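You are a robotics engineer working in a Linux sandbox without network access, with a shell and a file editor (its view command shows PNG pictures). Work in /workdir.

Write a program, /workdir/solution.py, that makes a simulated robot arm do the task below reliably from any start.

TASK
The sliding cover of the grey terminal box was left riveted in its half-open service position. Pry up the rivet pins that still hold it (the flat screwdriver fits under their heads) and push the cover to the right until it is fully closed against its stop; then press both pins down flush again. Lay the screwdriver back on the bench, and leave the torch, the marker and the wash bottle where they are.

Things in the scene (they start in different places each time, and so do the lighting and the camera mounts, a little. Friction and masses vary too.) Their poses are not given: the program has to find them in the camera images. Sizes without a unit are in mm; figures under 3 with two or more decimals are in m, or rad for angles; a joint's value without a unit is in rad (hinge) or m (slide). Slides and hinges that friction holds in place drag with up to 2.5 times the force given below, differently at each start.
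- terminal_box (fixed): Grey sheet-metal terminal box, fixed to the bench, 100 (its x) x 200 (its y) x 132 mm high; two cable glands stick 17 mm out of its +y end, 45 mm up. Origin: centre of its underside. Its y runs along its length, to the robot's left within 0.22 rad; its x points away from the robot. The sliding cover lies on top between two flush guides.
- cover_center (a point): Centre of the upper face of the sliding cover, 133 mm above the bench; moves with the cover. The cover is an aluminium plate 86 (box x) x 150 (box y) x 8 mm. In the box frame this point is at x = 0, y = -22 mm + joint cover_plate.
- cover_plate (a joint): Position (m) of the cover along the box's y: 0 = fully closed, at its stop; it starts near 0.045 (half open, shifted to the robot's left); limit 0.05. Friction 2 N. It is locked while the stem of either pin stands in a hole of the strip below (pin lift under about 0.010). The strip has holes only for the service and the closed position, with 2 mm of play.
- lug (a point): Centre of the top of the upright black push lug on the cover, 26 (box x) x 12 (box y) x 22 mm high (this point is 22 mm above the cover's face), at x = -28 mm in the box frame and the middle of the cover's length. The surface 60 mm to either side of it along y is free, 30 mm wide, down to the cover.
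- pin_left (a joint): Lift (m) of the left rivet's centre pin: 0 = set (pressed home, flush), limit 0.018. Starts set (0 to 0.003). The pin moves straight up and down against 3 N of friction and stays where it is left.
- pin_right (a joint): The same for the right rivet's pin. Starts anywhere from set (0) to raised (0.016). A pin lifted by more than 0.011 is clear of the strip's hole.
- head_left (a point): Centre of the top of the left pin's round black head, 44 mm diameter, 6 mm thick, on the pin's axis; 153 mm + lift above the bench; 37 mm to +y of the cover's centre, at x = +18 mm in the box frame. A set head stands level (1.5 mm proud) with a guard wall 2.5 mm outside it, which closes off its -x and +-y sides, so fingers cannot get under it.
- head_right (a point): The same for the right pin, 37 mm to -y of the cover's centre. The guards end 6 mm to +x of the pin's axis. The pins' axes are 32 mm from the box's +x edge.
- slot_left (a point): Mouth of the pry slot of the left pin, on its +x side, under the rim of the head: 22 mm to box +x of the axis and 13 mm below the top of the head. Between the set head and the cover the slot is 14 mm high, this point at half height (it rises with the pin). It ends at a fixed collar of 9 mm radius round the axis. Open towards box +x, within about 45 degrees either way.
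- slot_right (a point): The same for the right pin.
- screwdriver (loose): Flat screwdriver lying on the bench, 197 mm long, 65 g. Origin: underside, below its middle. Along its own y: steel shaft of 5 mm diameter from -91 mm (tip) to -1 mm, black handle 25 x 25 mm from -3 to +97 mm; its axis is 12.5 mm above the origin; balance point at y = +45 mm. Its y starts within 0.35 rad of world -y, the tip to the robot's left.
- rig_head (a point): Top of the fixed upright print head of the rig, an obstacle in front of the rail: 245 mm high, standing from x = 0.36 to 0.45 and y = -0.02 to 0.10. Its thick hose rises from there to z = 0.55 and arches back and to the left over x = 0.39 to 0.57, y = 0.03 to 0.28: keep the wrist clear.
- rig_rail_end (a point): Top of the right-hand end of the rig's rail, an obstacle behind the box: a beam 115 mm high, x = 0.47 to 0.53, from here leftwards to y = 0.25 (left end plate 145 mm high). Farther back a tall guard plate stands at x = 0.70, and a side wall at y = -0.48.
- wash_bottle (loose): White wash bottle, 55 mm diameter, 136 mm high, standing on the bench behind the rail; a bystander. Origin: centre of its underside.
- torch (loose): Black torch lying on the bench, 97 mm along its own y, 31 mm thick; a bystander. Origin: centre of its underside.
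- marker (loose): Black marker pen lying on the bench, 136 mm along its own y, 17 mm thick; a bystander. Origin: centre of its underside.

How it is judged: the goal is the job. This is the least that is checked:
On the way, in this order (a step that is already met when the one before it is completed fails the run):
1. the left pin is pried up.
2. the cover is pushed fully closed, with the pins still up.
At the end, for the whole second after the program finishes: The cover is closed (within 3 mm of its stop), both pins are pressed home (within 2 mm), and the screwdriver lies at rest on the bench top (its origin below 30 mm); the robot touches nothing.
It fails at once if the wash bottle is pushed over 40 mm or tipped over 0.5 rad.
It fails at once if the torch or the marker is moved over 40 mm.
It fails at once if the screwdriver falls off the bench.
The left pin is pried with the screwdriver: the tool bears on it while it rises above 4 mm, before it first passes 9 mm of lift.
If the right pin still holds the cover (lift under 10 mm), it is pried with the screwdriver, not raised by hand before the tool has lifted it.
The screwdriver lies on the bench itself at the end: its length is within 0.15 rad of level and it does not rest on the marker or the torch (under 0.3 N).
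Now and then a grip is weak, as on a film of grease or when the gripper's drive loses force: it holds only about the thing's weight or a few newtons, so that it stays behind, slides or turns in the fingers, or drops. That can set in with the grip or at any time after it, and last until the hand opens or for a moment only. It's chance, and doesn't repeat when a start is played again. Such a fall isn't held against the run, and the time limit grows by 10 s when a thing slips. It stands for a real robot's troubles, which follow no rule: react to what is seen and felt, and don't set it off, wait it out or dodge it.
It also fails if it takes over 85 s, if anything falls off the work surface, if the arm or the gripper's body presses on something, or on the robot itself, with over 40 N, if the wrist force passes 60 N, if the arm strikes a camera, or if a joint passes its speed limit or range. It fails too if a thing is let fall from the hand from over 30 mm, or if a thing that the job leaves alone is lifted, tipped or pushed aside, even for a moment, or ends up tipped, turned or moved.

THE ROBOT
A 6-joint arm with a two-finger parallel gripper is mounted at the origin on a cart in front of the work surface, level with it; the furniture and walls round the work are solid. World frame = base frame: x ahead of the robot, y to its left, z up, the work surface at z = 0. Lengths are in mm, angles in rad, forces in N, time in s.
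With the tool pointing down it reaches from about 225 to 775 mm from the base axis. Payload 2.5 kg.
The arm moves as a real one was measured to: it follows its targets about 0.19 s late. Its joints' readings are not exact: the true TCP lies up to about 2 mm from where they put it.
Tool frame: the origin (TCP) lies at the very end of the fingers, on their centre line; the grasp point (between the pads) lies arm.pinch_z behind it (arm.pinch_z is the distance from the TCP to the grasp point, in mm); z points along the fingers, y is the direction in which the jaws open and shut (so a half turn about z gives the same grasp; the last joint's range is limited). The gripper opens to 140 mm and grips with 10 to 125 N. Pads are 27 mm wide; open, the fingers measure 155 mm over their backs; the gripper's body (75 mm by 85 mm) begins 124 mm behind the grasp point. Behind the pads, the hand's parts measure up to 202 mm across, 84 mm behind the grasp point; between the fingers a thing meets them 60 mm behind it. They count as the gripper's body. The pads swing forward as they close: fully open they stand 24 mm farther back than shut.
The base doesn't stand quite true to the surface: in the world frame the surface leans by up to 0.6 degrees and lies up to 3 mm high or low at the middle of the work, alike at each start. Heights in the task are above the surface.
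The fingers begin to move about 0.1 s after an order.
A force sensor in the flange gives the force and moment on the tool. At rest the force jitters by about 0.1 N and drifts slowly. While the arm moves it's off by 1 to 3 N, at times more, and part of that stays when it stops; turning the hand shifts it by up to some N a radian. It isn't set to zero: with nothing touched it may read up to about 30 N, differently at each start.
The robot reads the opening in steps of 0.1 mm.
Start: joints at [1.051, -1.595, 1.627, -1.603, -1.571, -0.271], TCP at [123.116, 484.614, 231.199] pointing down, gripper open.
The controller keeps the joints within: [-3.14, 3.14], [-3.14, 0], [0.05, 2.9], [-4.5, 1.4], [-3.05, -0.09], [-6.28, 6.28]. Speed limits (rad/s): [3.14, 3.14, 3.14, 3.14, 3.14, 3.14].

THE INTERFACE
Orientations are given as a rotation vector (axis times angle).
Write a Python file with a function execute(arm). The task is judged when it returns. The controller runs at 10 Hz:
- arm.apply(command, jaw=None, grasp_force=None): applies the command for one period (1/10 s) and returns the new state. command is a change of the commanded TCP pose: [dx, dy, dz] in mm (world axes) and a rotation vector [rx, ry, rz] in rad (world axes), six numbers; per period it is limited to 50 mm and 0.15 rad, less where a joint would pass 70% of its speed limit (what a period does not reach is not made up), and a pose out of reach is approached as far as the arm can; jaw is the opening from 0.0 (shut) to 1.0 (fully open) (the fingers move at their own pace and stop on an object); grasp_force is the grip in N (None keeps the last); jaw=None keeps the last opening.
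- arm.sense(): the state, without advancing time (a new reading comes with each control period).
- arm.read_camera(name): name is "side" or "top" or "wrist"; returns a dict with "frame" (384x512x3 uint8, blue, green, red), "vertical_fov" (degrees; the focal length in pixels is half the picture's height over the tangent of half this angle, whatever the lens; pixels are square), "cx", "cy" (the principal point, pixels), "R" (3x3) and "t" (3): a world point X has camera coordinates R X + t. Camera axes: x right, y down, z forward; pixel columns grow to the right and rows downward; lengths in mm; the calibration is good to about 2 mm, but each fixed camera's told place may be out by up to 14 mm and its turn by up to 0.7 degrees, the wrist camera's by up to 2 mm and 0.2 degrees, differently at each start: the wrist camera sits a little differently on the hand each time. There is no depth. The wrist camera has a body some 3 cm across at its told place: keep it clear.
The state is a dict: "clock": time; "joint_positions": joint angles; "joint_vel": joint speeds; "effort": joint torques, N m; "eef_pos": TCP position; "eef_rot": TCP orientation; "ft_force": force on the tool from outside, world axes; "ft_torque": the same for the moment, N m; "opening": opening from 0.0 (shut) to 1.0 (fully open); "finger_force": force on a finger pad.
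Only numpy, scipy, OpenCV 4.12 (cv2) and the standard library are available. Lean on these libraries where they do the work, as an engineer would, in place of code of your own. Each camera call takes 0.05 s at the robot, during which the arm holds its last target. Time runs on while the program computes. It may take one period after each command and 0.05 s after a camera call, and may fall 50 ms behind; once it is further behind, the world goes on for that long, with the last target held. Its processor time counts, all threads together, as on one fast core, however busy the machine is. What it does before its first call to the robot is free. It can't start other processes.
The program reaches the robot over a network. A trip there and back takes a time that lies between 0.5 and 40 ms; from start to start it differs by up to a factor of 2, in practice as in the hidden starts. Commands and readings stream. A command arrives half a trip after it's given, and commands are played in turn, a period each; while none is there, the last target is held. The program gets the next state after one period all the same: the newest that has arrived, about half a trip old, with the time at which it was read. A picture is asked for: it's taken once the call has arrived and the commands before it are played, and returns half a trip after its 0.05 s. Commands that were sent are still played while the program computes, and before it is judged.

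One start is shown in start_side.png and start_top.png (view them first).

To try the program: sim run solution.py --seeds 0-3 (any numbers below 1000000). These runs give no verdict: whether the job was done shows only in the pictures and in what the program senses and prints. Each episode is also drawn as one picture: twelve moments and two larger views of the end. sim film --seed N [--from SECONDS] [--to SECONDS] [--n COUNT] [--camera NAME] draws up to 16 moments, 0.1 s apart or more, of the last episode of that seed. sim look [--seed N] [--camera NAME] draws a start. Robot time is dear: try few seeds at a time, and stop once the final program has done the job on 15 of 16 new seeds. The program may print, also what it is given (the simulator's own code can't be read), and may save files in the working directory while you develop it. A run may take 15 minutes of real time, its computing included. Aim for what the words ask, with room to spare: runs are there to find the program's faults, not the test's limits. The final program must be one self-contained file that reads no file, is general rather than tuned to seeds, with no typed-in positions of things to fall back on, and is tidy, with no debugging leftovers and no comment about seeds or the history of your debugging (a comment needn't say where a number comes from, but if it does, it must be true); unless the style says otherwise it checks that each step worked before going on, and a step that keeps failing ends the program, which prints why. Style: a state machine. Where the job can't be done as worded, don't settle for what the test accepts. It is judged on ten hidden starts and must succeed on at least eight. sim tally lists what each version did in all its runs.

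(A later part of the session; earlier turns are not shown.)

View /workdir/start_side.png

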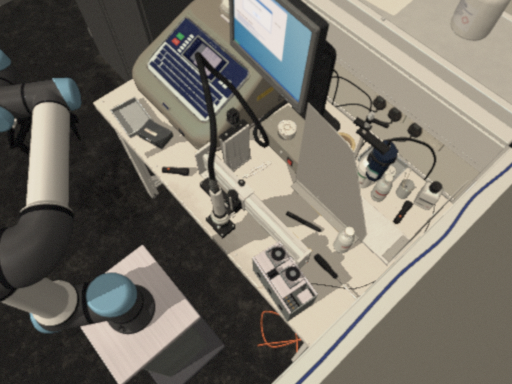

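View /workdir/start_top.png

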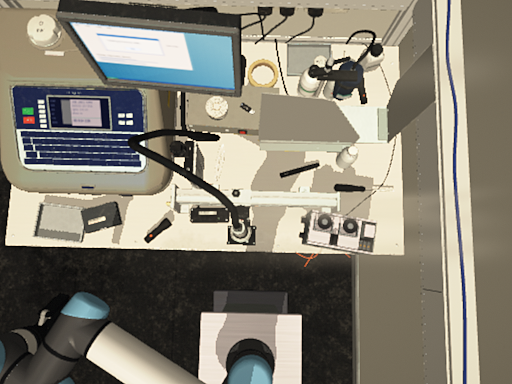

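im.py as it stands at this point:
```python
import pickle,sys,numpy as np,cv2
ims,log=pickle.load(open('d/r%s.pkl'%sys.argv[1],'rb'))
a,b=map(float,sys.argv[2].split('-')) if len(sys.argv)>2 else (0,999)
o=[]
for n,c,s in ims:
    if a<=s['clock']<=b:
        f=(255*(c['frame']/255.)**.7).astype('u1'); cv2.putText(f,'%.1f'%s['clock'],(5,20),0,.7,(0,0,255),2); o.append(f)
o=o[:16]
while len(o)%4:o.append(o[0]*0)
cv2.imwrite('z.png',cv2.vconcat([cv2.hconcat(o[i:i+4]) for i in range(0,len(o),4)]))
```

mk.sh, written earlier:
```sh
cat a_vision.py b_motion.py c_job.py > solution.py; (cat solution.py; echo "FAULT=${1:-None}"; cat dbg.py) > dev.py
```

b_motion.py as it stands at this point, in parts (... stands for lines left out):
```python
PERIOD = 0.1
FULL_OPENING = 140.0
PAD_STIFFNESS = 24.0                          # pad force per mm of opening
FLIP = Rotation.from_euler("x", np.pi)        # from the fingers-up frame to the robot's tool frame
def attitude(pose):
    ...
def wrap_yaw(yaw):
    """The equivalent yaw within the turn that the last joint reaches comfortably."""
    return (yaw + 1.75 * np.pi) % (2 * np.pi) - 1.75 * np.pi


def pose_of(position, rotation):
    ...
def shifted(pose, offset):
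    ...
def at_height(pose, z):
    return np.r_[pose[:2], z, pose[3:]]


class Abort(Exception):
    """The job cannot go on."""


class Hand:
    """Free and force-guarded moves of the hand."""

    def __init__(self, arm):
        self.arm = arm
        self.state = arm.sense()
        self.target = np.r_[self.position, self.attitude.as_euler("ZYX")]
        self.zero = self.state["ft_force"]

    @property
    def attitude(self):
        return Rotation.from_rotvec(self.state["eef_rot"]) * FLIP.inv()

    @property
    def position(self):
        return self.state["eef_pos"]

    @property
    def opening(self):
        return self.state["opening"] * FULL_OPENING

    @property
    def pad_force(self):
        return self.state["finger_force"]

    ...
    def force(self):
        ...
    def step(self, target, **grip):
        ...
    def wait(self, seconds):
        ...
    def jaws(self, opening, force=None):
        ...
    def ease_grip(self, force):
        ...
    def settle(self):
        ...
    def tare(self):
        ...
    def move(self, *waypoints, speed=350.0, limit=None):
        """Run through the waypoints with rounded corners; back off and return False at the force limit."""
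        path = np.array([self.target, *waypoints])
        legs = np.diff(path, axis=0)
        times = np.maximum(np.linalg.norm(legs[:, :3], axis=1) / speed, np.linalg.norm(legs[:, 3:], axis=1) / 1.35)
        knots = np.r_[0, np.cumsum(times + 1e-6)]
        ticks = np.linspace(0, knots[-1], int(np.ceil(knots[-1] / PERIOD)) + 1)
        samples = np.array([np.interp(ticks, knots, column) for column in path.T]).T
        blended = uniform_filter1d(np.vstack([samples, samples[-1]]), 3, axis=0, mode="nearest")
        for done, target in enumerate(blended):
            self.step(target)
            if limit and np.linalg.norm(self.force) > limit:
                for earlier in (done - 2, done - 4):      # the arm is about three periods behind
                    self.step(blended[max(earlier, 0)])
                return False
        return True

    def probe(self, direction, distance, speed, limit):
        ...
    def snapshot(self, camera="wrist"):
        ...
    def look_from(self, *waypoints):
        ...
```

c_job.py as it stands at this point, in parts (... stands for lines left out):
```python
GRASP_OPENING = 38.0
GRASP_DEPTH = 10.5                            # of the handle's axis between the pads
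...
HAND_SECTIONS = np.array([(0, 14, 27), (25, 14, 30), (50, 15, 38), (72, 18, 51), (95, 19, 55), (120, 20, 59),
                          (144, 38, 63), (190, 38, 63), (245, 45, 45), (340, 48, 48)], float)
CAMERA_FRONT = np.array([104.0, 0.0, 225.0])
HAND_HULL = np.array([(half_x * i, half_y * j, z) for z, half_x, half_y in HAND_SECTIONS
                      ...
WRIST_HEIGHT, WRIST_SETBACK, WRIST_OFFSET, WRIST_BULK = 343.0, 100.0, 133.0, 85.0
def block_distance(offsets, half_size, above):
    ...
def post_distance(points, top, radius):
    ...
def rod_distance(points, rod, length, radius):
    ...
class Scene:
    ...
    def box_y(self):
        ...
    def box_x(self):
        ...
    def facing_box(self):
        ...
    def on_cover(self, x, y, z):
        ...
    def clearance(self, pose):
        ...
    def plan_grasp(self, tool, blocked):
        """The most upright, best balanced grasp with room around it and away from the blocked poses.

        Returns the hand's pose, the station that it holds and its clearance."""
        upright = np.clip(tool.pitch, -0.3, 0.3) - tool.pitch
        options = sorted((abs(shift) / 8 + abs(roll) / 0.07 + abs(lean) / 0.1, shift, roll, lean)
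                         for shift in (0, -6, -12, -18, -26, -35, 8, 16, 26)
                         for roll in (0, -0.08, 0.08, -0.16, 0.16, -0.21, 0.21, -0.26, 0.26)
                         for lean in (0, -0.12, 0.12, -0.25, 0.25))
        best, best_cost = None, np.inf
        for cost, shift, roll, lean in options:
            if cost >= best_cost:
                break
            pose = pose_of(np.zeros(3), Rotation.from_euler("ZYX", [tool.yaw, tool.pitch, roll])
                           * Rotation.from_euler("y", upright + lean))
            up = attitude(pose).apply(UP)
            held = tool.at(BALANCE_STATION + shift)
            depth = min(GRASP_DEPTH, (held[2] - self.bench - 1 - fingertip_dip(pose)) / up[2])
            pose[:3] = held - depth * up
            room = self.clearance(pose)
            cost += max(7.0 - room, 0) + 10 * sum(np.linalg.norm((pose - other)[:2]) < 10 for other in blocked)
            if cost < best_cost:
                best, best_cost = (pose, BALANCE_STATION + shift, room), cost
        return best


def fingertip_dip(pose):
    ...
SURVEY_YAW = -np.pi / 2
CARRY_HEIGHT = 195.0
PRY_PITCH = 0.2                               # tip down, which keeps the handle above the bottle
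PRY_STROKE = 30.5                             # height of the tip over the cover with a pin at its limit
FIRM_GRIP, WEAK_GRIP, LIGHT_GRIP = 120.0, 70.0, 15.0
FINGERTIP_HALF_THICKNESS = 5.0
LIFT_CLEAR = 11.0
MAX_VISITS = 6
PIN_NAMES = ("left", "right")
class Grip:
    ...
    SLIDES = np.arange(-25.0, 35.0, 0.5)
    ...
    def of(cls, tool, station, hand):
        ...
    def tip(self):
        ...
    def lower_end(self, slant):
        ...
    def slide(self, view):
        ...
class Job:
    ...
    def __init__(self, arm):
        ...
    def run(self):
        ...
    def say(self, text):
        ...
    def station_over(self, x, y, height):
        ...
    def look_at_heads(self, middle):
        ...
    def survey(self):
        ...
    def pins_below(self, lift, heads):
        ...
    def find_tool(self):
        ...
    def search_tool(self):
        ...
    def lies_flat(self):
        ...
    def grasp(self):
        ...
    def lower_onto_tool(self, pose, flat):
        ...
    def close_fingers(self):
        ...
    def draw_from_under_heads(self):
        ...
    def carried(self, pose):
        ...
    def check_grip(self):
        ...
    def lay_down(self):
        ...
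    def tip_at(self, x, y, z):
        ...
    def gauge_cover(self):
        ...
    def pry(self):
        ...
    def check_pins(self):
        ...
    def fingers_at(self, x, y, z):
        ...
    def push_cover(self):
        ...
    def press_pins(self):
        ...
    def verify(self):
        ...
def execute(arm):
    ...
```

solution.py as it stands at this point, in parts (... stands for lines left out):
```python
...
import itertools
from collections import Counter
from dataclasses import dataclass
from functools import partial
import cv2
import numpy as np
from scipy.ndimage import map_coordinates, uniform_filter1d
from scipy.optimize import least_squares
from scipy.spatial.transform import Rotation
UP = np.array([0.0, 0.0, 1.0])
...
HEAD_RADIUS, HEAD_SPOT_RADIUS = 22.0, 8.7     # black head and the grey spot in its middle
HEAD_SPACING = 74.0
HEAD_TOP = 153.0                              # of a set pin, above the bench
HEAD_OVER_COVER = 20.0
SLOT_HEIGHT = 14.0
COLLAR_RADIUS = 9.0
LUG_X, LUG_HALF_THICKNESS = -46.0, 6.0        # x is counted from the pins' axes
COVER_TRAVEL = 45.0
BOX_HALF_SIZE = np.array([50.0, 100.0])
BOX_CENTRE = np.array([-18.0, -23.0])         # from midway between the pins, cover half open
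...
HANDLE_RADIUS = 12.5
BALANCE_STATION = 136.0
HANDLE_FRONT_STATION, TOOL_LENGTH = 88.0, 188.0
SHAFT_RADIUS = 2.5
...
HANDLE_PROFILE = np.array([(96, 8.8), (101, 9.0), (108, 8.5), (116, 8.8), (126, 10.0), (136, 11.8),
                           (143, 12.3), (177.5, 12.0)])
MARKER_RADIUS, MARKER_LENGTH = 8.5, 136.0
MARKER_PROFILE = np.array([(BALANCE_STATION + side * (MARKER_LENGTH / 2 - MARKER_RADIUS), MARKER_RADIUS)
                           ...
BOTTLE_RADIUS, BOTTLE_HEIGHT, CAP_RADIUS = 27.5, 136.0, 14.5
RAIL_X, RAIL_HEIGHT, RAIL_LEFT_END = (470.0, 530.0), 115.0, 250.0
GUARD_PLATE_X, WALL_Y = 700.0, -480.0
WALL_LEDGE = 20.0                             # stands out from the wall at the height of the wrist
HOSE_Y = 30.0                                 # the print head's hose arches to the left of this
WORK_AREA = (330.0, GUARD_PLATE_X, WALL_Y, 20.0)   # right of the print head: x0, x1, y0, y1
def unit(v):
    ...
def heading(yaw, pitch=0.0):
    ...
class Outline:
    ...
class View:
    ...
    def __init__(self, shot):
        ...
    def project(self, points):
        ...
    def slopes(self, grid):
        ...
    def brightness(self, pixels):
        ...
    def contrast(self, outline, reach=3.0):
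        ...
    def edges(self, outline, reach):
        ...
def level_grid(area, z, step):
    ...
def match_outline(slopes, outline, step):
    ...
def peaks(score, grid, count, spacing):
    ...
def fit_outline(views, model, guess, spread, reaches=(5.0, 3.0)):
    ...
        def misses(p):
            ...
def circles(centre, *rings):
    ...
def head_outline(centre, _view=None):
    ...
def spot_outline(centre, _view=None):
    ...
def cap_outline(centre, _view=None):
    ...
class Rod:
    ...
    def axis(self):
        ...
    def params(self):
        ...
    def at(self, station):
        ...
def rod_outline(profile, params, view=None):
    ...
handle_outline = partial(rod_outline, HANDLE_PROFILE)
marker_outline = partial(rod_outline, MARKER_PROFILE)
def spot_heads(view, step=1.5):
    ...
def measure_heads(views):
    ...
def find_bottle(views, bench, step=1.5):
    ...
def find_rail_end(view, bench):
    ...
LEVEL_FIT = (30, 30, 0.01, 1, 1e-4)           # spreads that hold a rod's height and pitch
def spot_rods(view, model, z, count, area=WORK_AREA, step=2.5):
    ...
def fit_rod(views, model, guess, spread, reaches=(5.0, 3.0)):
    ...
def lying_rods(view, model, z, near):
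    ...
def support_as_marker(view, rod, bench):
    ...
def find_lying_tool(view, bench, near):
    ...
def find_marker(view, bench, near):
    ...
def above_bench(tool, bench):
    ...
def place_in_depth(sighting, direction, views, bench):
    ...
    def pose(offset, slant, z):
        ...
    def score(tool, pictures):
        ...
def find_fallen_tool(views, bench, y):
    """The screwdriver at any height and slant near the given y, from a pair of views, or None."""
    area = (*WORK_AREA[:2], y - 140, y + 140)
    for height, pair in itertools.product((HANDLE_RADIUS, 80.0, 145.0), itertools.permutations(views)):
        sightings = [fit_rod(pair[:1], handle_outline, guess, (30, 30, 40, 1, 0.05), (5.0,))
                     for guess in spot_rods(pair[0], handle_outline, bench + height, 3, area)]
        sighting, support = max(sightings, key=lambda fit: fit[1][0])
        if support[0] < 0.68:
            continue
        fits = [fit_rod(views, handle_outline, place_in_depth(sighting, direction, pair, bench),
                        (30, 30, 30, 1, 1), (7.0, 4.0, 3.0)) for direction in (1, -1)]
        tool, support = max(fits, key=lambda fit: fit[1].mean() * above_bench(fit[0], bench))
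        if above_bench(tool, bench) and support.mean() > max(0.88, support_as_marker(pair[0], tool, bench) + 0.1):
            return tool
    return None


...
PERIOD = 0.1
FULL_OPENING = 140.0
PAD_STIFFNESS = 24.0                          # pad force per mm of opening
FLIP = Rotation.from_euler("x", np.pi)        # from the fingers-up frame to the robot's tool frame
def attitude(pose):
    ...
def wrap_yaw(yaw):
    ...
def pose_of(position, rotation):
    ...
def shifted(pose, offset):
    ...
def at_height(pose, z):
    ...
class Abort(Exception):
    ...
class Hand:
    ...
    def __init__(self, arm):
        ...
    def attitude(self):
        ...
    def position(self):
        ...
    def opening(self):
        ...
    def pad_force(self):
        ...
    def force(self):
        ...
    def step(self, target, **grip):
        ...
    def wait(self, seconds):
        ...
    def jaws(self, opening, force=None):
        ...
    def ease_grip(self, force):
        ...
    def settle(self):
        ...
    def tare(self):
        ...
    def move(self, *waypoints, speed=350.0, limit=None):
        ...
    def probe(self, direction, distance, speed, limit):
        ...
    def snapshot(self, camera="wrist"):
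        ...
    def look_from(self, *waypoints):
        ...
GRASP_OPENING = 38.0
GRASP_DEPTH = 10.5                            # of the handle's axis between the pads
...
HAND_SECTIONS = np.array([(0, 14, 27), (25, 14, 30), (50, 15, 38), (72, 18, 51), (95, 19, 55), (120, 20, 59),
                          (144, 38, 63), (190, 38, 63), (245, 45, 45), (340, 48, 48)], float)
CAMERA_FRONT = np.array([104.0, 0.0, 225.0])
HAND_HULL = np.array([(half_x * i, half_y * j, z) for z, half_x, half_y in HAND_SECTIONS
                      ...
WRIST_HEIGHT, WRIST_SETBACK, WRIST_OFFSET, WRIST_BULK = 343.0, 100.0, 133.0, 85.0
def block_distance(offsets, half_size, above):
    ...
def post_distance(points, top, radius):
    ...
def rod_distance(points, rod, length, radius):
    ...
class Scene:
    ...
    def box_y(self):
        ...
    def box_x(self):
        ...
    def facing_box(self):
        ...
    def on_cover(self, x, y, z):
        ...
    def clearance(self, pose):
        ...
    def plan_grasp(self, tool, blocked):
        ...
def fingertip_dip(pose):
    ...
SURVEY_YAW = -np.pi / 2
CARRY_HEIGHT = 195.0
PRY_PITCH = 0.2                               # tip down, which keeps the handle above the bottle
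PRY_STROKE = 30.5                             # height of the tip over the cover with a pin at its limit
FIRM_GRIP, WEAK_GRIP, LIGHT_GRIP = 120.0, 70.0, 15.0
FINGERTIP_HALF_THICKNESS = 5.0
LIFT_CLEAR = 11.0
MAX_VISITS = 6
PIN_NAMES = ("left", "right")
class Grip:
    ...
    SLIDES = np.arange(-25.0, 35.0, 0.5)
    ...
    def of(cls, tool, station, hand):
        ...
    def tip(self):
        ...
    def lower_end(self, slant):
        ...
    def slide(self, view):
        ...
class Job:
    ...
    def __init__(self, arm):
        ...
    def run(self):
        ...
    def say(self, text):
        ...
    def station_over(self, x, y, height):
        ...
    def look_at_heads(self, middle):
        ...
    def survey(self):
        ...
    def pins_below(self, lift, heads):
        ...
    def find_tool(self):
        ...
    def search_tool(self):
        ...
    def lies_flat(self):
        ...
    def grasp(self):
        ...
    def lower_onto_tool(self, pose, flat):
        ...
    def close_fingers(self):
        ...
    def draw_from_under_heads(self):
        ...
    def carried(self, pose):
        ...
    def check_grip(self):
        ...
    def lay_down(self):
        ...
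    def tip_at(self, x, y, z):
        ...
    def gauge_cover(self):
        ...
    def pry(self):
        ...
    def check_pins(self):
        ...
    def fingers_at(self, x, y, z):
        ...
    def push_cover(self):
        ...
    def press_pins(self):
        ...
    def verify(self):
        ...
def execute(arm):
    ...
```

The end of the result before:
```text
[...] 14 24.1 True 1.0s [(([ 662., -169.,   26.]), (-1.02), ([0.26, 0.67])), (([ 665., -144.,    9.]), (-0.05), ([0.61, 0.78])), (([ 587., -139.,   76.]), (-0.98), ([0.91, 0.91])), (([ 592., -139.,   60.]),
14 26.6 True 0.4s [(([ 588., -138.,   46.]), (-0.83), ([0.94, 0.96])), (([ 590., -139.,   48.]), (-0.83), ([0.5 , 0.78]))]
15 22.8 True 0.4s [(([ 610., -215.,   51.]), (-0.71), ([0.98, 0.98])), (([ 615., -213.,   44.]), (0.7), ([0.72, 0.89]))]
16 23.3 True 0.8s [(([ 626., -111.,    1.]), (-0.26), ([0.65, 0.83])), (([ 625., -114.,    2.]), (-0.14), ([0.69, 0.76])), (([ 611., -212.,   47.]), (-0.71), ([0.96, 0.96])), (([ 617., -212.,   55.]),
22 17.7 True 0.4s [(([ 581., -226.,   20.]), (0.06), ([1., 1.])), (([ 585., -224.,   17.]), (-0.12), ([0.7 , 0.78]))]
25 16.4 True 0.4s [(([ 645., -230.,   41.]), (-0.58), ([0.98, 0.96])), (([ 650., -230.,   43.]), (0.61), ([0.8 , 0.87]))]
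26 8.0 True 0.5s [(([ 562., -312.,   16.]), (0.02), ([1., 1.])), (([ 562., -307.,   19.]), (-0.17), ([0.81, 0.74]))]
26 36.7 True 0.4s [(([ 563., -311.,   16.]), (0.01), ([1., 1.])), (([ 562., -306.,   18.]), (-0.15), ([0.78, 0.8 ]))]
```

```bash
cd /workdir; sed -i 's/(30, 30, 30, 1, 1), (7.0, 4.0, 3.0))/(30, 30, 30, 1, 1), (7.0, 5.0, 3.0, 3.0))/; s/max(0.88, support_as/max(0.9, support_as/' a_vision.py; sh mk.sh "('pry',2.4,5)"; sim run dev.py --seeds 14,12,17 | grep -v drawn; sh mk.sh; sed -n '/^# -*  *the job/,$p' solution.py
```

```text
seed 14: ran (24.12 s, 0.66 s of it while the program computed)
  peaks (forces smoothed over 0.04 s; joint_speed as a share of its limit): {'wrist_N': 22.3, 'joint_speed': 0.44}
  printed:
    0.0 survey | 5.8 grasp | 9.6 close_fingers | 11.2 gauge_cover | 16.0 pry | 20.1 the left pin did not rise | 20.1 the screwdriver is not in the hand | 20.1 find_tool | 22.4 grasp | Stopped: there is no room to grasp the screwdriver
    
     3.1 [ 436.7  -165.07  158.56  420.59 -237.39  167.12] [ 639.9  -281.46  139.06] -259.0 (array([ 563.7 , -312.11,    5.58,   -1.41,    0.  ,    0.16]), 136.0, np.float64(7.5)) floor 0.28270005137130805 cov -0.9023130110579132
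    log r27 end 22.825
seed 12: stopped at 29.75 s: the force at the wrist passed 60 N (29.75 s, 0.28 s of it while the program computed)
  peaks (forces smoothed over 0.04 s; joint_speed as a share of its limit): {'wrist_N': 60.6, 'joint_speed': 0.44}
  printed:
    0.0 survey | 5.9 grasp | 9.7 close_fingers | 11.3 gauge_cover | 15.9 pry | 20.2 the left pin did not rise | 20.2 the screwdriver is not in the hand | 20.2 find_tool | 22.4 grasp | 27.4 close_fingers | 29.0 gauge_cover | 
seed 17: ran (71.13 s, 0.47 s of it while the program computed)
  peaks (forces smoothed over 0.04 s; joint_speed as a share of its limit): {'wrist_N': 20.19, 'joint_speed': 0.45}
  printed:
    0.0 survey | 5.9 grasp | 9.4 close_fingers | 11.0 gauge_cover | 15.6 pry | 19.9 the left pin did not rise | 19.9 the screwdriver is not in the hand | 19.9 find_tool | 22.1 grasp | 27.4 close_fingers | 27.9 the grip is weak (15 N) | 28.3 close_fingers | 29.8 gauge_cover | 34.4 pry | 38.6 pry | 43.1 lay_down | 48.3 find_tool | 49.7 check_pins | 51.8 heads raised by 16.5 and 16.4 | 51.8 push_cover | 58.3 the cover has moved 42.9 mm | 58.3 press_pins | 66.4 verify | 69.7 cover moved 45.2 mm, heads at -1.5 and -2.0 mm from the set left one | 69.7 done | 
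     3.2 [ 433.24 -205.67  158.67  425.53 -279.32  167.5 ] [ 655.17 -291.36  139.17] -261.0 (array([ 549.9 , -315.45,    2.73,   -1.55,    0.  ,    0.  ]), 136.0, np.float64(11.2)) floor 0.7297127729900974 cov -3.7407880487984357
    log r28 end 69.775
3 run
# ---------------------------------------------------------------------------------- the job

SURVEY_YAW = -np.pi / 2
CARRY_HEIGHT = 195.0
PRY_PITCH = 0.2                               # tip down, which keeps the handle above the bottle
PRY_STROKE = 30.5                             # height of the tip over the cover with a pin at its limit
FIRM_GRIP, WEAK_GRIP, LIGHT_GRIP = 120.0, 70.0, 15.0
FINGERTIP_HALF_THICKNESS = 5.0
LIFT_CLEAR = 11.0
MAX_VISITS = 6
PIN_NAMES = ("left", "right")


@dataclass
class Grip:
    """How the screwdriver sits in the hand."""
    station: float        # where along the screwdriver the pads are
    depth: float          # height of its axis above the TCP
    pitch: float          # its dip relative to the hand
    ruler: np.ndarray     # pixels along its axis in the wrist picture, one for each entry of SLIDES

    SLIDES = np.arange(-25.0, 35.0, 0.5)

    @classmethod
    def of(cls, tool, station, hand):
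        held, axis = hand.attitude.inv().apply([tool.at(station) - hand.position, tool.axis])
        return cls(station, held[2], -np.arcsin(axis[2]), hand.snapshot().project(tool.at(HANDLE_FRONT_STATION - cls.SLIDES)))

    @property
    def tip(self):
        return self.depth * UP + self.station * heading(0.0, self.pitch)

    def lower_end(self, slant):
        """How far ahead of the pads the screwdriver's lower end lies when it dips by the given angle."""
        return self.station if slant > 0 else self.station - TOOL_LENGTH

    def slide(self, view):
        """How far the black handle's front end has moved forward in the hand."""
        values = np.log(view.brightness(self.ruler) + 20)
        step = np.r_[np.zeros(4), values[8:] - values[:-8], np.zeros(4)]
        return self.SLIDES[np.argmax(step * np.where(np.abs(self.SLIDES) < 4, 2, 1))]


class Job:
    """The state machine: each state is a method that returns the next state."""

    def __init__(self, arm):
        self.hand = Hand(arm)
        self.scene = None
        self.tool = None          # last known pose of the screwdriver
        self.grip = None
        self.blocked = []         # grasp poses that the fingers could not reach
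        self.home = None          # the first grasp, (pose, grip): the screwdriver goes back there
        self.floor = None         # TCP height at which level fingertips meet the bench
        self.laid = False         # the screwdriver was laid down, not dropped
        self.to_pry = []
        self.cover_offset = 0.0   # of the cover's face from its expected height, as the tip felt it
        self.travel = 0.0

    def run(self):
        state, visits = self.survey, Counter()
        while state:
            visits[state] += 1
            if visits[state] > MAX_VISITS:
                raise Abort(f"step '{state.__name__}' keeps failing")
            self.say(state.__name__)
            state = state()

    def say(self, text):
        print(f"{self.hand.state['clock']:5.1f} s  {text}")

    # -- looking

    def station_over(self, x, y, height):
        """A hand pose from which the wrist camera sees the given spot above the fingertips."""
        return np.array([min(x, GUARD_PLATE_X - 100), min(y + 50, HOSE_Y - 100), height, SURVEY_YAW, 0, 0])

    def look_at_heads(self, middle):
        """Measure both heads from two stations, the nearer one first; returns them and the views."""
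        for baseline, height in ((60, 255), (45, 285), (75, 270)):
            stations = [self.station_over(middle[0] + side * baseline + 15, middle[1], height) for side in (-1, 1)]
            stations.sort(key=lambda station: np.linalg.norm(station[:3] - self.hand.target[:3]))
            views = [self.hand.look_from(station) for station in stations]
            heads = measure_heads(views)
            if heads is not None:
                return heads, views
        raise Abort("the pin heads cannot be measured")

    def survey(self):
        hand = self.hand
        top = hand.snapshot("top")
        rough = spot_heads(top)
        if rough is None:
            self.say("the terminal box is not seen")
            return self.survey
        hand.jaws(GRASP_OPENING)
        # Swing round close to the base, clear of the print head and its hose.
        hand.move([200, 230, 290, 0, 0, 0], [255, 0, 290, SURVEY_YAW, 0, 0], speed=450)
        heads, views = self.look_at_heads(rough.mean(axis=0))
        bench = heads[0, 2] - HEAD_TOP - 2.5      # the left pin starts up to 3 mm raised
        for x, y in ((555, -275), (575, -295), (565, -250)):
            view = hand.look_from(self.station_over(x, y, 240))
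            bottle, rail_end = find_bottle([view, views[-1]], bench), find_rail_end(view, bench)
            if bottle is not None and rail_end is not None:
                self.scene = Scene(bench, heads, bottle, rail_end)
                self.to_pry = self.pins_below(LIFT_CLEAR + 1.5, heads)
                self.tool = find_lying_tool(view, bench, (x, y - 20))
                if self.tool:
                    return self.grasp
                guesses = spot_rods(top, handle_outline, HANDLE_RADIUS, 4)
                self.tool = next((rod for rod in guesses if abs(rod.centre[1] - y + 20) > 100), guesses[0])
                return self.find_tool
        raise Abort("the wash bottle or the rail's end is not seen")

    def pins_below(self, lift, heads):
        """The pins that stand less than a given lift above the left one as it started."""
        return [pin for pin in range(2) if heads[pin, 2] - self.scene.heads[0, 2] < lift]

    def find_tool(self):
        hand, bench = self.hand, self.scene.bench
        hand.jaws(GRASP_OPENING)
        rise = at_height(hand.target, max(hand.target[2], bench + CARRY_HEIGHT))
        view = hand.look_from(rise, self.station_over(*self.tool.centre[:2], bench + CARRY_HEIGHT + 10))
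        tool = find_lying_tool(view, bench, self.tool.centre)
        if tool is None:
            return self.search_tool
        self.tool = tool
        if not self.laid:
            self.scene.marker = find_marker(view, bench, tool.centre) or self.scene.marker
        return self.check_pins if self.laid and not self.to_pry else self.grasp

    def search_tool(self):
        scene = self.scene
        for y in sorted((-320, -235, -155), key=lambda row: abs(row - self.tool.centre[1] - 30)):
            stations = sorted((self.station_over(520, y + 35, 290), self.station_over(600, y - 35, 290)),
                              key=lambda station: abs(station[0] - self.hand.target[0]))
            views = [self.hand.look_from(station) for station in stations]
            tool = find_fallen_tool(views, scene.bench, y)
            if tool is not None:
                stayed = np.linalg.norm((tool.centre - self.tool.centre)[:2]) < 50
                self.tool = tool
                self.laid = self.laid and stayed and self.lies_flat()
                markers = (find_marker(view, scene.bench, tool.centre) for view in views)
                scene.marker = next(filter(None, markers), scene.marker)
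                return self.check_pins if self.laid and not self.to_pry else self.grasp
        raise Abort("the screwdriver is not seen anywhere")

    # -- handling the screwdriver

    def lies_flat(self):
        return self.tool.centre[2] - self.scene.bench < HANDLE_RADIUS + 7 and abs(self.tool.pitch) < 0.1

    def grasp(self):
        hand, scene, flat = self.hand, self.scene, self.lies_flat()
        if flat:
            self.tool = Rod(np.r_[self.tool.centre[:2], scene.bench + HANDLE_RADIUS], self.tool.yaw, 0.0)
        pose, station, room = scene.plan_grasp(self.tool, self.blocked)
        if room < -2:
            if flat and not self.to_pry:
                return self.check_pins
            raise Abort("there is no room to grasp the screwdriver")
        hand.tare()
        if not self.lower_onto_tool(pose, flat):
            self.say("something is in the fingers' way")
            self.blocked.append(pose)
            return self.find_tool
        self.grip = Grip.of(self.tool, station, hand)
        self.home = self.home or (hand.target, self.grip)
        self.laid = False
        return self.close_fingers

    def lower_onto_tool(self, pose, flat):
        """Bring the open fingers round the handle, feeling for the bench the first time."""
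        hand, bench = self.hand, self.scene.bench
        above = at_height(pose, max(bench + CARRY_HEIGHT - 10, pose[2] + 60))
        first = flat and self.floor is None
        near = at_height(pose, bench + fingertip_dip(pose) + 4) if first else shifted(pose, 18 * UP)
        if not hand.move(above, near, speed=220, limit=12):
            return False
        hand.tare()
        if first:
            contact = hand.probe(-UP, 12.0, 8.0, 4.0)
            if contact is None:
                return False
            self.floor = contact[2] - fingertip_dip(pose) + 0.8
        if flat:
            pose = shifted(pose, (self.floor - bench) * UP)
            self.tool.centre[2] = self.floor + HANDLE_RADIUS
        if first:
            hand.move(pose)
        else:
            hand.probe(-UP, hand.target[2] - pose[2], 15.0, 4.0)
        hand.settle()
        return hand.target[2] - pose[2] < 5

    def close_fingers(self):
        hand, flat = self.hand, self.lies_flat()
        hand.jaws(0.0, FIRM_GRIP)
        hand.wait(0.4)
        if hand.opening < 2:
            return self.check_grip()
        if flat and hand.pad_force < WEAK_GRIP:
            self.say(f"the grip is weak ({hand.pad_force:.0f} N)")
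            hand.jaws(GRASP_OPENING)
            hand.wait(0.3)
            return self.close_fingers
        if not flat:
            self.draw_from_under_heads()
        hand.move(self.carried(hand.target), speed=250)
        return self.check_grip() or (self.gauge_cover if flat and self.to_pry else self.lay_down)

    def draw_from_under_heads(self):
        tip = self.tool.at(0.0)
        gap = min(np.linalg.norm((tip - head)[:2]) for head in self.scene.heads) - HEAD_RADIUS
        if gap < 6 and tip[2] < self.scene.heads[0, 2] + 15:
            self.hand.move(shifted(self.hand.target, (gap - 8) * self.tool.axis), speed=50)

    def carried(self, pose):
        """The pose raised until the whole screwdriver clears the box and the bottle."""
        slant = pose[4] + self.grip.pitch
        hanging = self.grip.lower_end(slant) * np.sin(slant)
        return at_height(pose, max(self.scene.bench + CARRY_HEIGHT + max(hanging - 20, 0), pose[2] + 20))

    def check_grip(self):
        """The state that deals with a lost or shifted screwdriver, or None if it sits as grasped."""
        if self.hand.opening < 2:
            self.say("the screwdriver is not in the hand")
            self.tool = Rod(self.hand.position, self.tool.yaw, 0.0)
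            return self.find_tool
        slide = self.grip.slide(self.hand.snapshot())
        if abs(slide) > 4 or self.hand.opening < 12:
            self.say(f"the screwdriver has shifted in the hand by {slide:.0f} mm")
            return self.lay_down
        if self.hand.pad_force < WEAK_GRIP:
            self.say(f"the grip has gone weak ({self.hand.pad_force:.0f} N)")
            return self.lay_down
        return None

    def lay_down(self):
        hand, grip = self.hand, self.grip
        home, first_grip = self.home
        home = shifted(home, max(first_grip.depth - grip.depth, 0) * UP)
        slide = grip.slide(hand.snapshot()) if abs(grip.pitch) < 0.3 else 0.0
        back = (first_grip.station - grip.station - slide) * heading(home[3])
        spots = [shifted(home, share * back) for share in (1.0, 0.5)]
        pose = next((spot for spot in spots if self.scene.clearance(spot) > 3), home)
        # A slanted screwdriver lands on its lower end and, in a light grip, pivots level about it.
        slant = pose[4] + grip.pitch
        arc = [shifted(pose, grip.lower_end(slant) * (heading(pose[3]) - heading(pose[3], angle)) + 8 * UP)
               for angle in np.linspace(slant, 0, 4)]
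        hand.move(self.carried(hand.target), self.carried(at_height(arc[0], pose[2])))
        if hand.opening < 2:
            return self.check_grip()
        hand.tare()
        hand.move(shifted(arc[0], 10 * UP), speed=200, limit=6)
        hand.ease_grip(LIGHT_GRIP)
        hand.move(*arc, speed=35, limit=14)
        for _ in range(3):
            hand.probe(-UP, max(hand.target[2] - pose[2] - 1, 0.1), 18.0, 14.0)
            if hand.position[2] - pose[2] < 8:
                break
        else:
            self.say("the screwdriver does not reach the bench")
            hand.jaws(0.0, FIRM_GRIP)
            return self.lay_down
        self.laid = hand.opening > 2
        hand.jaws(GRASP_OPENING)
        hand.wait(0.3)
        self.tool = Rod(hand.position, home[3], 0.0)
        return self.find_tool

    # -- prying

    def tip_at(self, x, y, z):
        """The hand pose that puts the screwdriver's tip at a point over the cover."""
        pose = np.r_[0, 0, 0, self.scene.facing_box, PRY_PITCH - self.grip.pitch, 0]
        pose[:3] = self.scene.on_cover(x, y, z + SHAFT_RADIUS + self.cover_offset) - attitude(pose).apply(self.grip.tip)
        return pose

    def gauge_cover(self):
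        """Touch the cover between the pins with the tip, which gives the height of the slots."""
        hand, self.cover_offset = self.hand, 0.0
        hand.move(self.tip_at(32, 0, 55))
        if trouble := self.check_grip():
            return trouble
        hand.tare()
        free = hand.move(self.tip_at(20, 0, 25), self.tip_at(20, 0, 6), speed=120, limit=6)
        hand.tare()
        contact = hand.probe(-UP, 14.0, 10.0, 2.5) if free else None
        if contact is None:
            self.say("the tip does not meet the cover where it should")
            return self.check_grip() or self.lay_down
        self.cover_offset = contact[2] + 1.0 - self.tip_at(20, 0, 0)[2]
        hand.move(self.tip_at(31, 0, 5), speed=80)
        return self.pry

    def pry(self):
        hand, pin, outwards = self.hand, self.to_pry[0], self.scene.box_x
        y = (0.5 - pin) * HEAD_SPACING
        hand.move(self.tip_at(31, y, 3.5), speed=150)
        if trouble := self.check_grip():
            return trouble
        hand.tare()
        contact = hand.probe(-outwards, 31 - COLLAR_RADIUS - 4, 25.0, 3.0)
        inserted = contact is None or (contact - self.tip_at(0, y, 0)[:3]) @ outwards < HEAD_RADIUS - 6
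        lifted = False
        if inserted:
            hand.probe(UP, PRY_STROKE - 3.5, 20.0, 11.0)
            lifted = hand.force[2] < -2 and hand.position[2] > self.tip_at(0, y, PRY_STROKE - 6.5)[2]
            hand.move(shifted(hand.target, -5 * UP), speed=60)
        out = self.tip_at(31, y, 0)
        hand.move(at_height(out, hand.target[2]), speed=80)
        if not lifted:
            self.say(f"the {PIN_NAMES[pin]} pin " + ("did not rise" if inserted else "has no open slot here"))
            return self.check_grip() or self.lay_down
        self.to_pry.pop(0)
        return self.check_grip() or (self.pry if self.to_pry else self.lay_down)

    def check_pins(self):
        heads, _ = self.look_at_heads(self.scene.heads.mean(axis=0))
        self.say("heads raised by " + " and ".join(f"{z:.1f}" for z in heads[:, 2] - self.scene.heads[0, 2]))
        self.to_pry = self.pins_below(LIFT_CLEAR, heads)
        return self.find_tool if self.to_pry else self.push_cover

    # -- closing

    def fingers_at(self, x, y, z):
        return np.r_[self.scene.on_cover(x, y, z), self.scene.facing_box, 0, 0]

    def push_cover(self):
        hand, box_y = self.hand, self.scene.box_y
        x, touching = LUG_X - 3, LUG_HALF_THICKNESS + FINGERTIP_HALF_THICKNESS
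        start = touching + 10 - self.travel
        hand.jaws(0.0, FIRM_GRIP / 2)
        hand.move(self.fingers_at(x, start, 60))
        hand.tare()
        if not hand.move(self.fingers_at(x, start, 8), speed=100, limit=10):
            raise Abort("there is no room for the fingers beside the lug")
        hand.tare()
        contact = hand.probe(-box_y, max(COVER_TRAVEL + 5 - self.travel, 1), 30.0, 11.0)
        if contact is None:
            contact = hand.probe(-box_y, 16.0, 10.0, 11.0)
        clear = shifted(hand.target, 4 * box_y)
        hand.move(clear, at_height(clear, self.fingers_at(0, 0, 55)[2]), speed=150)
        if contact is None:
            raise Abort("the fingers met no stop while pushing the cover")
        self.travel = touching - (contact - self.scene.on_cover(0, 0, 0)) @ box_y
        self.say(f"the cover has moved {self.travel:.1f} mm")
        if self.travel > COVER_TRAVEL - 7:
            return self.press_pins
        if self.travel > 8:
            return self.push_cover
        self.travel = 0.0
        self.to_pry = [0, 1]
        return self.find_tool

    def press_pins(self):
        hand, seat = self.hand, HEAD_OVER_COVER + 2
        for pin in range(2):
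            y = (0.5 - pin) * HEAD_SPACING - self.travel
            hand.move(self.fingers_at(0, y, 55), self.fingers_at(0, y, HEAD_OVER_COVER + 22), speed=150)
            hand.tare()
            hand.probe(-UP, hand.target[2] - self.fingers_at(0, y, seat + 2)[2], 16.0, 11.0)
            contact = hand.probe(-UP, 14.0, 6.0, 12.0)
            hand.move(self.fingers_at(0, y, 55), speed=200)
            if contact is None:
                raise Abort(f"the fingers did not meet the {PIN_NAMES[pin]} head")
            seat = contact[2] - self.scene.on_cover(0, 0, 0)[2]
            if seat > HEAD_OVER_COVER + 5:
                self.say(f"the {PIN_NAMES[pin]} pin stops short of its seat")
                return self.push_cover
        return self.verify

    def verify(self):
        scene = self.scene
        self.hand.move(shifted(self.hand.target, 30 * UP))
        heads, _ = self.look_at_heads(scene.on_cover(0, -self.travel / 2, 0))
        moved, proud = (scene.heads - heads).mean(axis=0) @ scene.box_y, heads[:, 2] - scene.heads[0, 2]
        self.say(f"cover moved {moved:.1f} mm, heads at {proud[0]:+.1f} and {proud[1]:+.1f} mm from the set left one")
        if proud.max() > 3:
            return self.press_pins
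        if moved < COVER_TRAVEL - 3:
            raise Abort("the cover is not closed")
        self.say("done")
        return None


def execute(arm):
    try:
        Job(arm).run()
    except Abort as reason:
        print(f"Stopped: {reason}")
```

```bash
cd /workdir; sim film --seed 12 --from 28.4 --to 29.75 --n 8 --camera top; sim film --seed 12 --from 28.4 --to 29.75 --n 8 --camera wrist; python3 im.py 27 20-24;  python3 -c "
import cv2,glob
f=sorted(glob.glob('pics/part_*_12.png'));print(f)
a=[cv2.imread(x) for x in f[-2:]]+[cv2.imread('z.png')[:,:1200]]
cv2.imwrite('z.png',cv2.vconcat(a))"
```

View /workdir/z.png

```text
picture: /workdir/pics/part_2_12.png
picture: /workdir/pics/part_3_12.png
['pics/part_2_12.png', 'pics/part_3_12.png']
```

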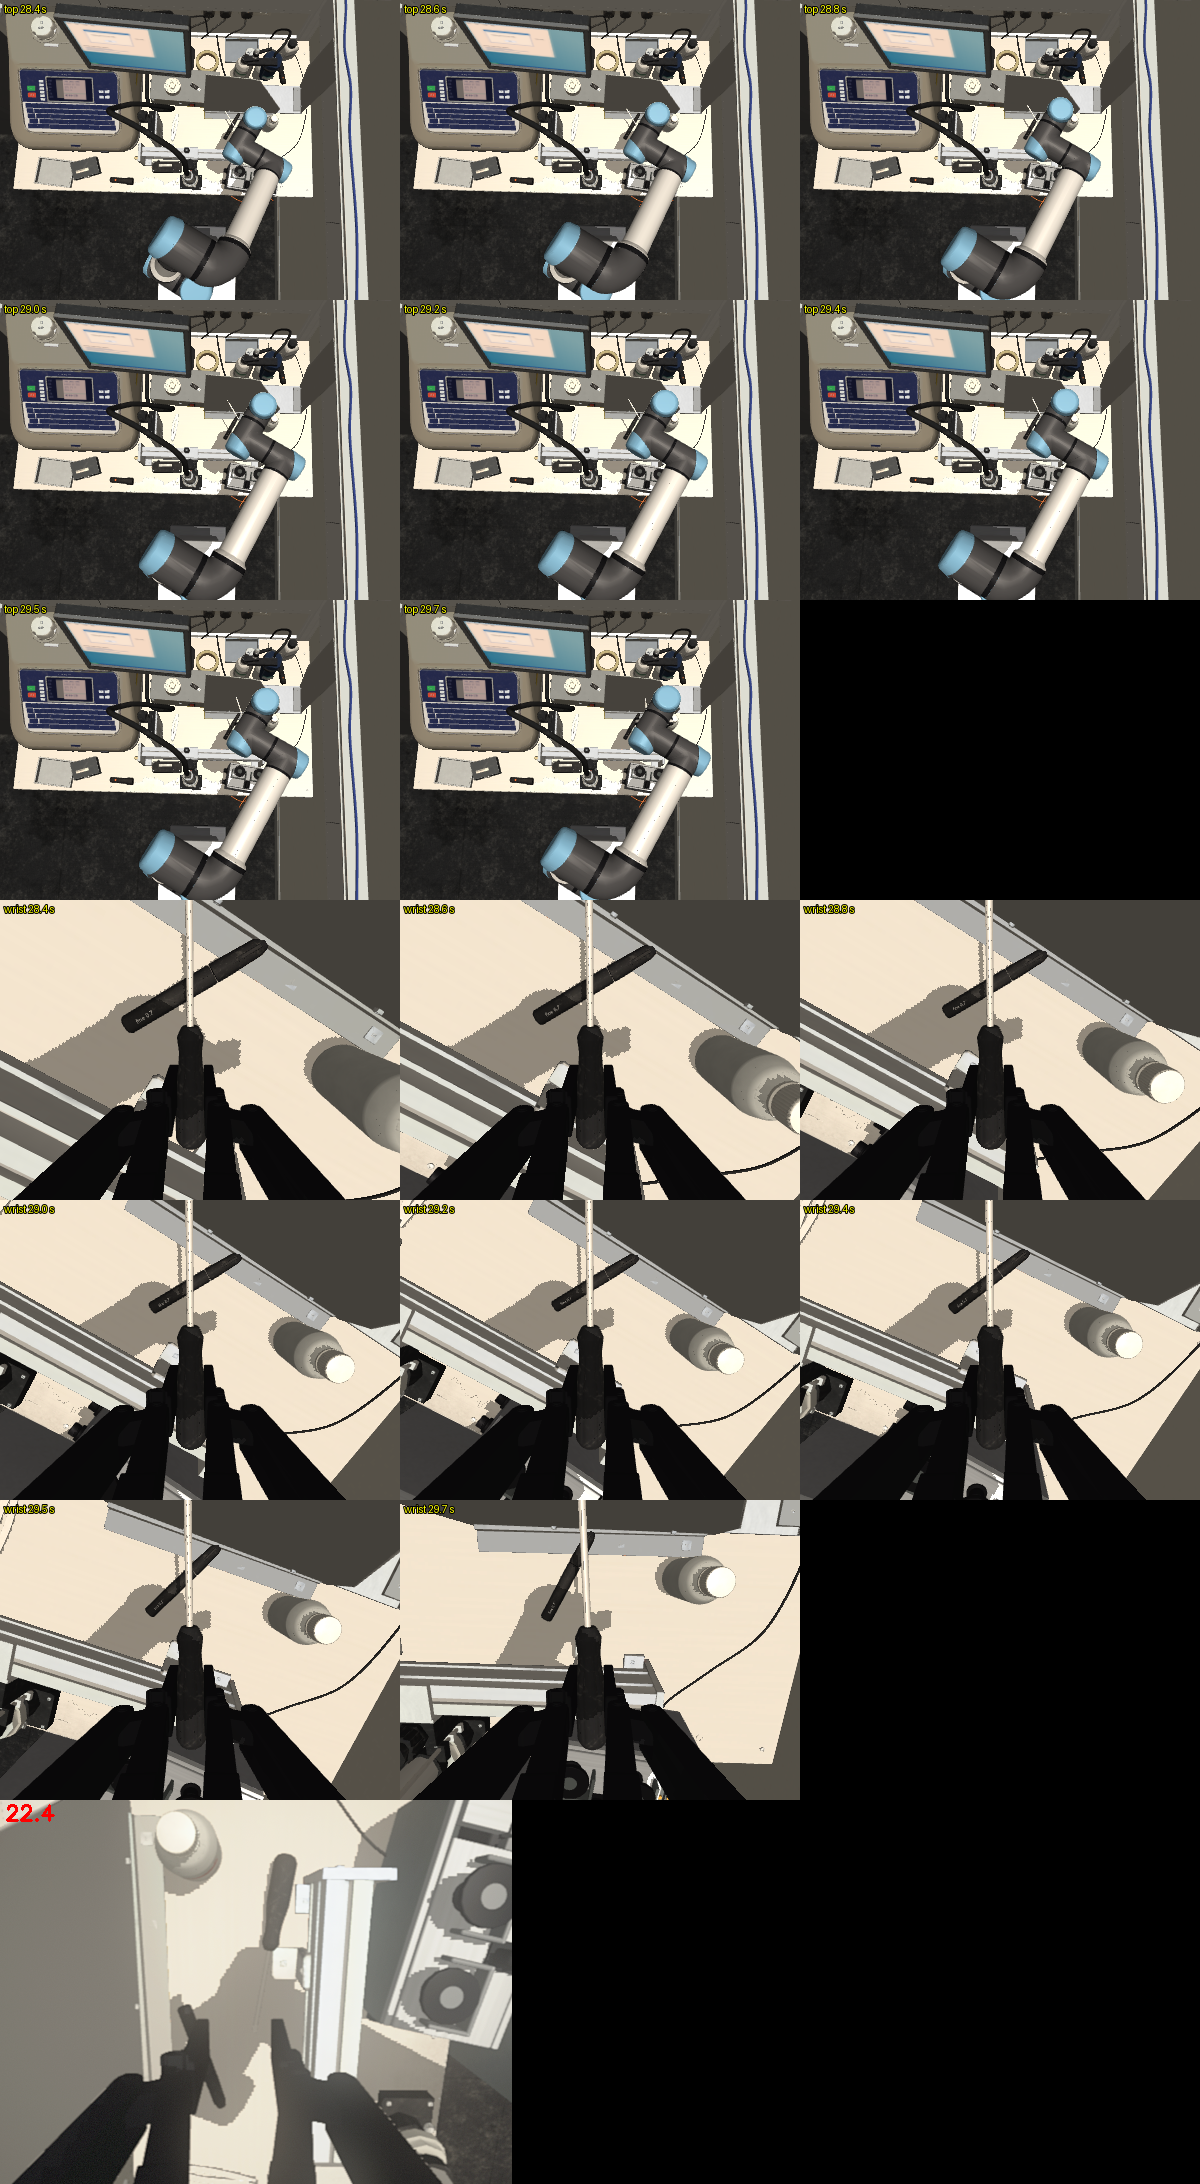

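```bash
cd /workdir; python3 - <<'E'
def sub(s,a,b):
    assert s.count(a)==1,(s.count(a),a); return s.replace(a,b)
s=open('b_motion.py').read()
s=sub(s,'''    """The equivalent yaw within the turn that the last joint reaches comfortably."""
    return (yaw + 1.75 * np.pi) % (2 * np.pi) - 1.75 * np.pi''','''    """The equivalent yaw below zero, so that no turn sweeps the tip or the camera past the guard plate."""
    return yaw % (2 * np.pi) - 2 * np.pi''')
s=sub(s,'''        """Run through the waypoints with rounded corners; back off and return False at the force limit."""
''','''        """Run through the waypoints with rounded corners.

        With a force limit, back off and return False if it is reached or the fingers lose their load."""
        opening = self.opening
''')
s=sub(s,"if limit and np.linalg.norm(self.force) > limit:","if limit and (np.linalg.norm(self.force) > limit or self.opening < opening - 8):")
s=sub(s,'''    @property
    def pad_force(self):''','''    @property
    def empty(self):
        return self.opening < 2

    @property
    def pad_force(self):''')
open('b_motion.py','w').write(s)
s=open('c_job.py').read()
s=s.replace("hand.opening < 2","hand.empty").replace("hand.opening > 2","not hand.empty")
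s=sub(s,"-35, 8, 16, 26)","-35, 8, 16, 26, 36)")
s=sub(s,'''        return self.check_grip() or (self.gauge_cover if flat and self.to_pry else self.lay_down)''','''        fit_to_pry = flat and self.grip.station < BALANCE_STATION + 10
        return self.check_grip() or (self.gauge_cover if fit_to_pry and self.to_pry else self.lay_down)''')
s=sub(s,'''        return cls(station, held[2], -np.arcsin(axis[2]), hand.snapshot().project(tool.at(HANDLE_FRONT_STATION - cls.SLIDES)))''','''        ruler = hand.snapshot().project(tool.at(HANDLE_FRONT_STATION - cls.SLIDES))
        return cls(station, held[2], -np.arcsin(axis[2]), ruler)''')
a=s.index("    def lay_down(self):"); b=s.index("    # -- prying")
s=s[:a]+'''    def resting_pose(self):
        """The first grasp pose, adjusted to how the screwdriver sits in the hand now."""
        home, first_grip = self.home
        home = shifted(home, max(first_grip.depth - self.grip.depth, 0) * UP)
        slide = self.grip.slide(self.hand.snapshot()) if abs(self.grip.pitch) < 0.3 else 0.0
        correction = (first_grip.station - self.grip.station - slide) * heading(home[3])
        spots = [shifted(home, share * correction) for share in (1.0, 0.5)]
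        return next((spot for spot in spots if self.scene.clearance(spot) > 3), home)

    def lay_down(self):
        hand, pose = self.hand, self.resting_pose()
        # A slanted screwdriver lands on its lower end and, in a light grip, pivots level about it.
        slant = pose[4] + self.grip.pitch
        arc = [shifted(pose, self.grip.lower_end(slant) * (heading(pose[3]) - heading(pose[3], angle)) + 8 * UP)
               for angle in np.linspace(slant, 0, 4)]
        hand.move(self.carried(hand.target), self.carried(at_height(arc[0], pose[2])))
        hand.tare()
        if not hand.empty:
            hand.move(shifted(arc[0], 10 * UP), speed=200, limit=6)
        if not hand.empty:
            hand.ease_grip(LIGHT_GRIP)
            hand.move(*arc, speed=35, limit=14)
        if hand.empty:
            return self.check_grip()
        hand.probe(-UP, max(hand.target[2] - pose[2] - 1, 0.1), 18.0, 14.0)
        if hand.position[2] - pose[2] > 12:
            self.say("the screwdriver does not reach the bench")
            return self.lay_down
        hand.jaws(GRASP_OPENING)
        hand.wait(0.3)
        self.tool, self.laid = Rod(hand.position, pose[3], 0.0), True
        return self.find_tool

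'''+s[b:]
s=sub(s,'''        top = hand.snapshot("top")
        rough = spot_heads(top)
        if rough is None:
            self.say("the terminal box is not seen")
            return self.survey
''','''        top = hand.snapshot("top")
        rough = spot_heads(top)
        if rough is None:
            rough = spot_heads(hand.snapshot("side"))
        if rough is None:
            self.say("the terminal box is not seen")
            return self.survey
''')
s=sub(s,"contact = hand.probe(-UP, 14.0, 6.0, 12.0)","contact = hand.probe(-UP, hand.target[2] - self.fingers_at(0, y, seat - 10)[2], 6.0, 12.0)")
s=sub(s,"seat > HEAD_OVER_COVER + 5:","seat > HEAD_OVER_COVER + 6:")
s=sub(s,"LIFT_CLEAR = 11.0\n","LIFT_CLEAR = 11.0                             # lift above which a pin is out of its hole\n")
s=sub(s,"MAX_VISITS = 6\n","MAX_VISITS = 7                                # to any one state\n")
open('c_job.py','w').write(s)
E
sh mk.sh; for s in $(seq 26 65); do p=$(sim look --seed $s --camera top | awk '{print $2}'); mv $p d/top$s.png; done
cat > t8.py <<'E'
from solution import *
import pickle
np.set_printoptions(precision=0,suppress=True)
d=pickle.load(open('d/s1.pkl','rb')); print(spot_heads(View(d['side'])))
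for s in range(2,66):
    c=dict(d['top']); c['frame']=cv2.imread('d/top%d.png'%s); v=View(c); h=spot_heads(v)
    g=level_grid((330,530,-480,20),162,1.5); sc=match_outline(v.slopes(g),head_outline(np.zeros(3)),1.5)
    print(s,None if h is None else h.mean(0)[:2],[round(float(sc[i]),2) for i in peaks(sc,g,3,22)],[r.centre[:2] for r in spot_rods(v,handle_outline,12.5,2)])
E
python3 t8.py | sed 's/array//g'
```

```text
[[ 412. -160.  162.]
 [ 430. -230.  162.]]
2 [ 416. -257.] [0.91, 0.91, 0.61] [([ 550., -295.]), ([ 588., -142.])]
3 [ 404. -263.] [0.86, 0.82, 0.64] [([ 552., -312.]), ([ 582., -155.])]
4 [ 391. -225.] [0.9, 0.89, 0.47] [([ 528., -288.]), ([ 560., -108.])]
5 [ 400. -184.] [0.87, 0.86, 0.51] [([ 518., -295.]), ([ 575., -152.])]
6 [ 401. -237.] [0.84, 0.83, 0.59] [([ 530., -285.]), ([ 592., -140.])]
7 [ 417. -166.] [0.87, 0.87, 0.61] [([ 540., -275.]), ([595., -82.])]
8 [ 394. -223.] [0.89, 0.86, 0.58] [([ 568., -138.]), ([ 572., -108.])]
9 [ 393. -208.] [0.88, 0.87, 0.6] [([ 528., -310.]), ([ 570., -128.])]
10 [ 408. -148.] [0.84, 0.82, 0.58] [([ 532., -272.]), ([ 585., -120.])]
11 [ 372. -283.] [0.9, 0.89, 0.51] [([ 502., -318.]), ([ 555., -128.])]
12 [ 394. -167.] [0.88, 0.84, 0.47] [([ 532., -280.]), ([ 568., -140.])]
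13 [ 424. -200.] [0.85, 0.84, 0.56] [([ 575., -302.]), ([ 590., -112.])]
14 [ 390. -196.] [0.89, 0.88, 0.44] [([ 518., -305.]), ([ 568., -145.])]
15 [ 406. -206.] [0.84, 0.83, 0.47] [([ 585., -102.]), ([ 520., -325.])]
16 [ 407. -242.] [0.87, 0.87, 0.6] [([570., -90.]), ([ 518., -320.])]
17 [ 416. -237.] [0.87, 0.85, 0.61] [([ 535., -308.]), ([ 592., -160.])]
18 [ 406. -256.] [0.91, 0.9, 0.62] [([ 572., -148.]), ([ 572., -118.])]
19 [ 398. -168.] [0.87, 0.86, 0.59] [([ 518., -282.]), ([ 580., -148.])]
20 [ 404. -270.] [0.82, 0.8, 0.52] [([ 542., -282.]), ([ 580., -102.])]
21 [ 382. -201.] [0.86, 0.86, 0.46] [([572., -65.]), ([ 502., -300.])]
22 [ 382. -224.] [0.87, 0.86, 0.5] [([ 505., -295.]), ([ 562., -125.])]
23 [ 406. -194.] [0.9, 0.89, 0.48] [([ 538., -275.]), ([ 582., -118.])]
24 [ 406. -253.] [0.86, 0.82, 0.59] [([ 555., -310.]), ([ 592., -132.])]
25 [ 398. -270.] [0.86, 0.86, 0.56] [([ 578., -138.]), ([ 568., -105.])]
26 [ 399. -253.] [0.85, 0.85, 0.47] [([ 520., -285.]), ([ 575., -110.])]
27 [ 409. -229.] [0.88, 0.88, 0.6] [([ 535., -270.]), ([600., -90.])]
28 [ 412. -172.] [0.9, 0.88, 0.57] [([ 575., -128.]), ([568., -95.])]
29 [ 378. -231.] [0.9, 0.89, 0.44] [([ 498., -305.]), ([ 552., -160.])]
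30 [ 413. -184.] [0.88, 0.87, 0.55] [([ 530., -308.]), ([ 572., -155.])]
31 [ 404. -266.] [0.84, 0.81, 0.56] [([ 542., -290.]), ([ 575., -112.])]
32 [ 400. -216.] [0.89, 0.89, 0.59] [([ 570., -125.]), ([ 508., -288.])]
33 [ 378. -235.] [0.9, 0.89, 0.45] [([ 495., -312.]), ([ 550., -165.])]
34 [ 416. -212.] [0.85, 0.84, 0.56] [([ 565., -298.]), ([ 592., -118.])]
35 [ 404. -176.] [0.87, 0.84, 0.48] [([ 515., -290.]), ([ 578., -152.])]
36 [ 386. -254.] [0.88, 0.85, 0.49] [([ 492., -318.]), ([ 568., -125.])]
37 [ 384. -212.] [0.91, 0.89, 0.49] [([ 512., -310.]), ([ 562., -152.])]
38 [ 376. -273.] [0.88, 0.87, 0.57] [([ 498., -305.]), ([ 565., -130.])]
39 [ 416. -238.] [0.89, 0.88, 0.59] [([605., -95.]), ([ 550., -335.])]
40 [ 384. -274.] [0.88, 0.88, 0.41] [([ 508., -325.]), ([ 560., -170.])]
41 [ 384. -184.] [0.87, 0.82, 0.39] [([ 560., -155.]), ([ 555., -118.])]
42 [ 376. -226.] [0.86, 0.82, 0.49] [([ 550., -132.]), ([ 542., -102.])]
43 [ 408. -281.] [0.87, 0.86, 0.61] [([ 545., -298.]), ([ 595., -152.])]
44 [ 390. -263.] [0.9, 0.9, 0.63] [([ 538., -308.]), ([ 570., -152.])]
45 [ 384. -218.] [0.9, 0.9, 0.65] [([562., -75.]), ([ 505., -320.])]
46 [ 416. -290.] [0.87, 0.83, 0.59] [([ 532., -302.]), ([ 600., -170.])]
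47 [ 418. -219.] [0.91, 0.9, 0.57] [([ 602., -162.]), ([ 532., -325.])]
48 [ 389. -216.] [0.88, 0.86, 0.61] [([ 520., -288.]), ([ 568., -120.])]
49 [ 384. -225.] [0.85, 0.82, 0.49] [([ 568., -170.]), ([ 495., -328.])]
50 [ 388. -188.] [0.91, 0.9, 0.5] [([ 510., -305.]), ([ 568., -115.])]
51 [ 404. -266.] [0.9, 0.89, 0.47] [([ 542., -272.]), ([ 588., -115.])]
52 [ 404. -218.] [0.91, 0.91, 0.48] [([ 532., -282.]), ([578., -98.])]
53 [ 400. -258.] [0.91, 0.89, 0.62] [([ 522., -325.]), ([ 580., -160.])]
54 [ 391. -217.] [0.8, 0.78, 0.59] [([578., -82.]), ([ 528., -340.])]
55 [ 403. -249.] [0.88, 0.88, 0.61] [([ 580., -130.]), ([575., -95.])]
56 [ 400. -269.] [0.89, 0.88, 0.68] [([ 532., -288.]), ([ 578., -138.])]
57 [ 376. -295.] [0.89, 0.89, 0.5] [([575., -98.]), ([ 502., -368.])]
58 [ 401. -209.] [0.82, 0.81, 0.62] [([ 542., -262.]), ([ 578., -128.])]
59 [ 379. -193.] [0.89, 0.87, 0.64] [([ 528., -282.]), ([ 572., -118.])]
60 [ 390. -292.] [0.91, 0.9, 0.59] [([ 595., -130.]), ([ 582., -162.])]
61 [ 415. -226.] [0.9, 0.89, 0.61] [([ 545., -312.]), ([ 588., -152.])]
62 [ 382. -234.] [0.92, 0.9, 0.47] [([ 505., -290.]), ([ 568., -108.])]
63 [ 391. -182.] [0.84, 0.83, 0.52] [([ 518., -298.]), ([ 560., -168.])]
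64 [ 376. -296.] [0.89, 0.87, 0.42] [([ 510., -318.]), ([ 560., -170.])]
65 [ 406. -267.] [0.9, 0.89, 0.56] [([ 535., -282.]), ([565., -92.])]
```

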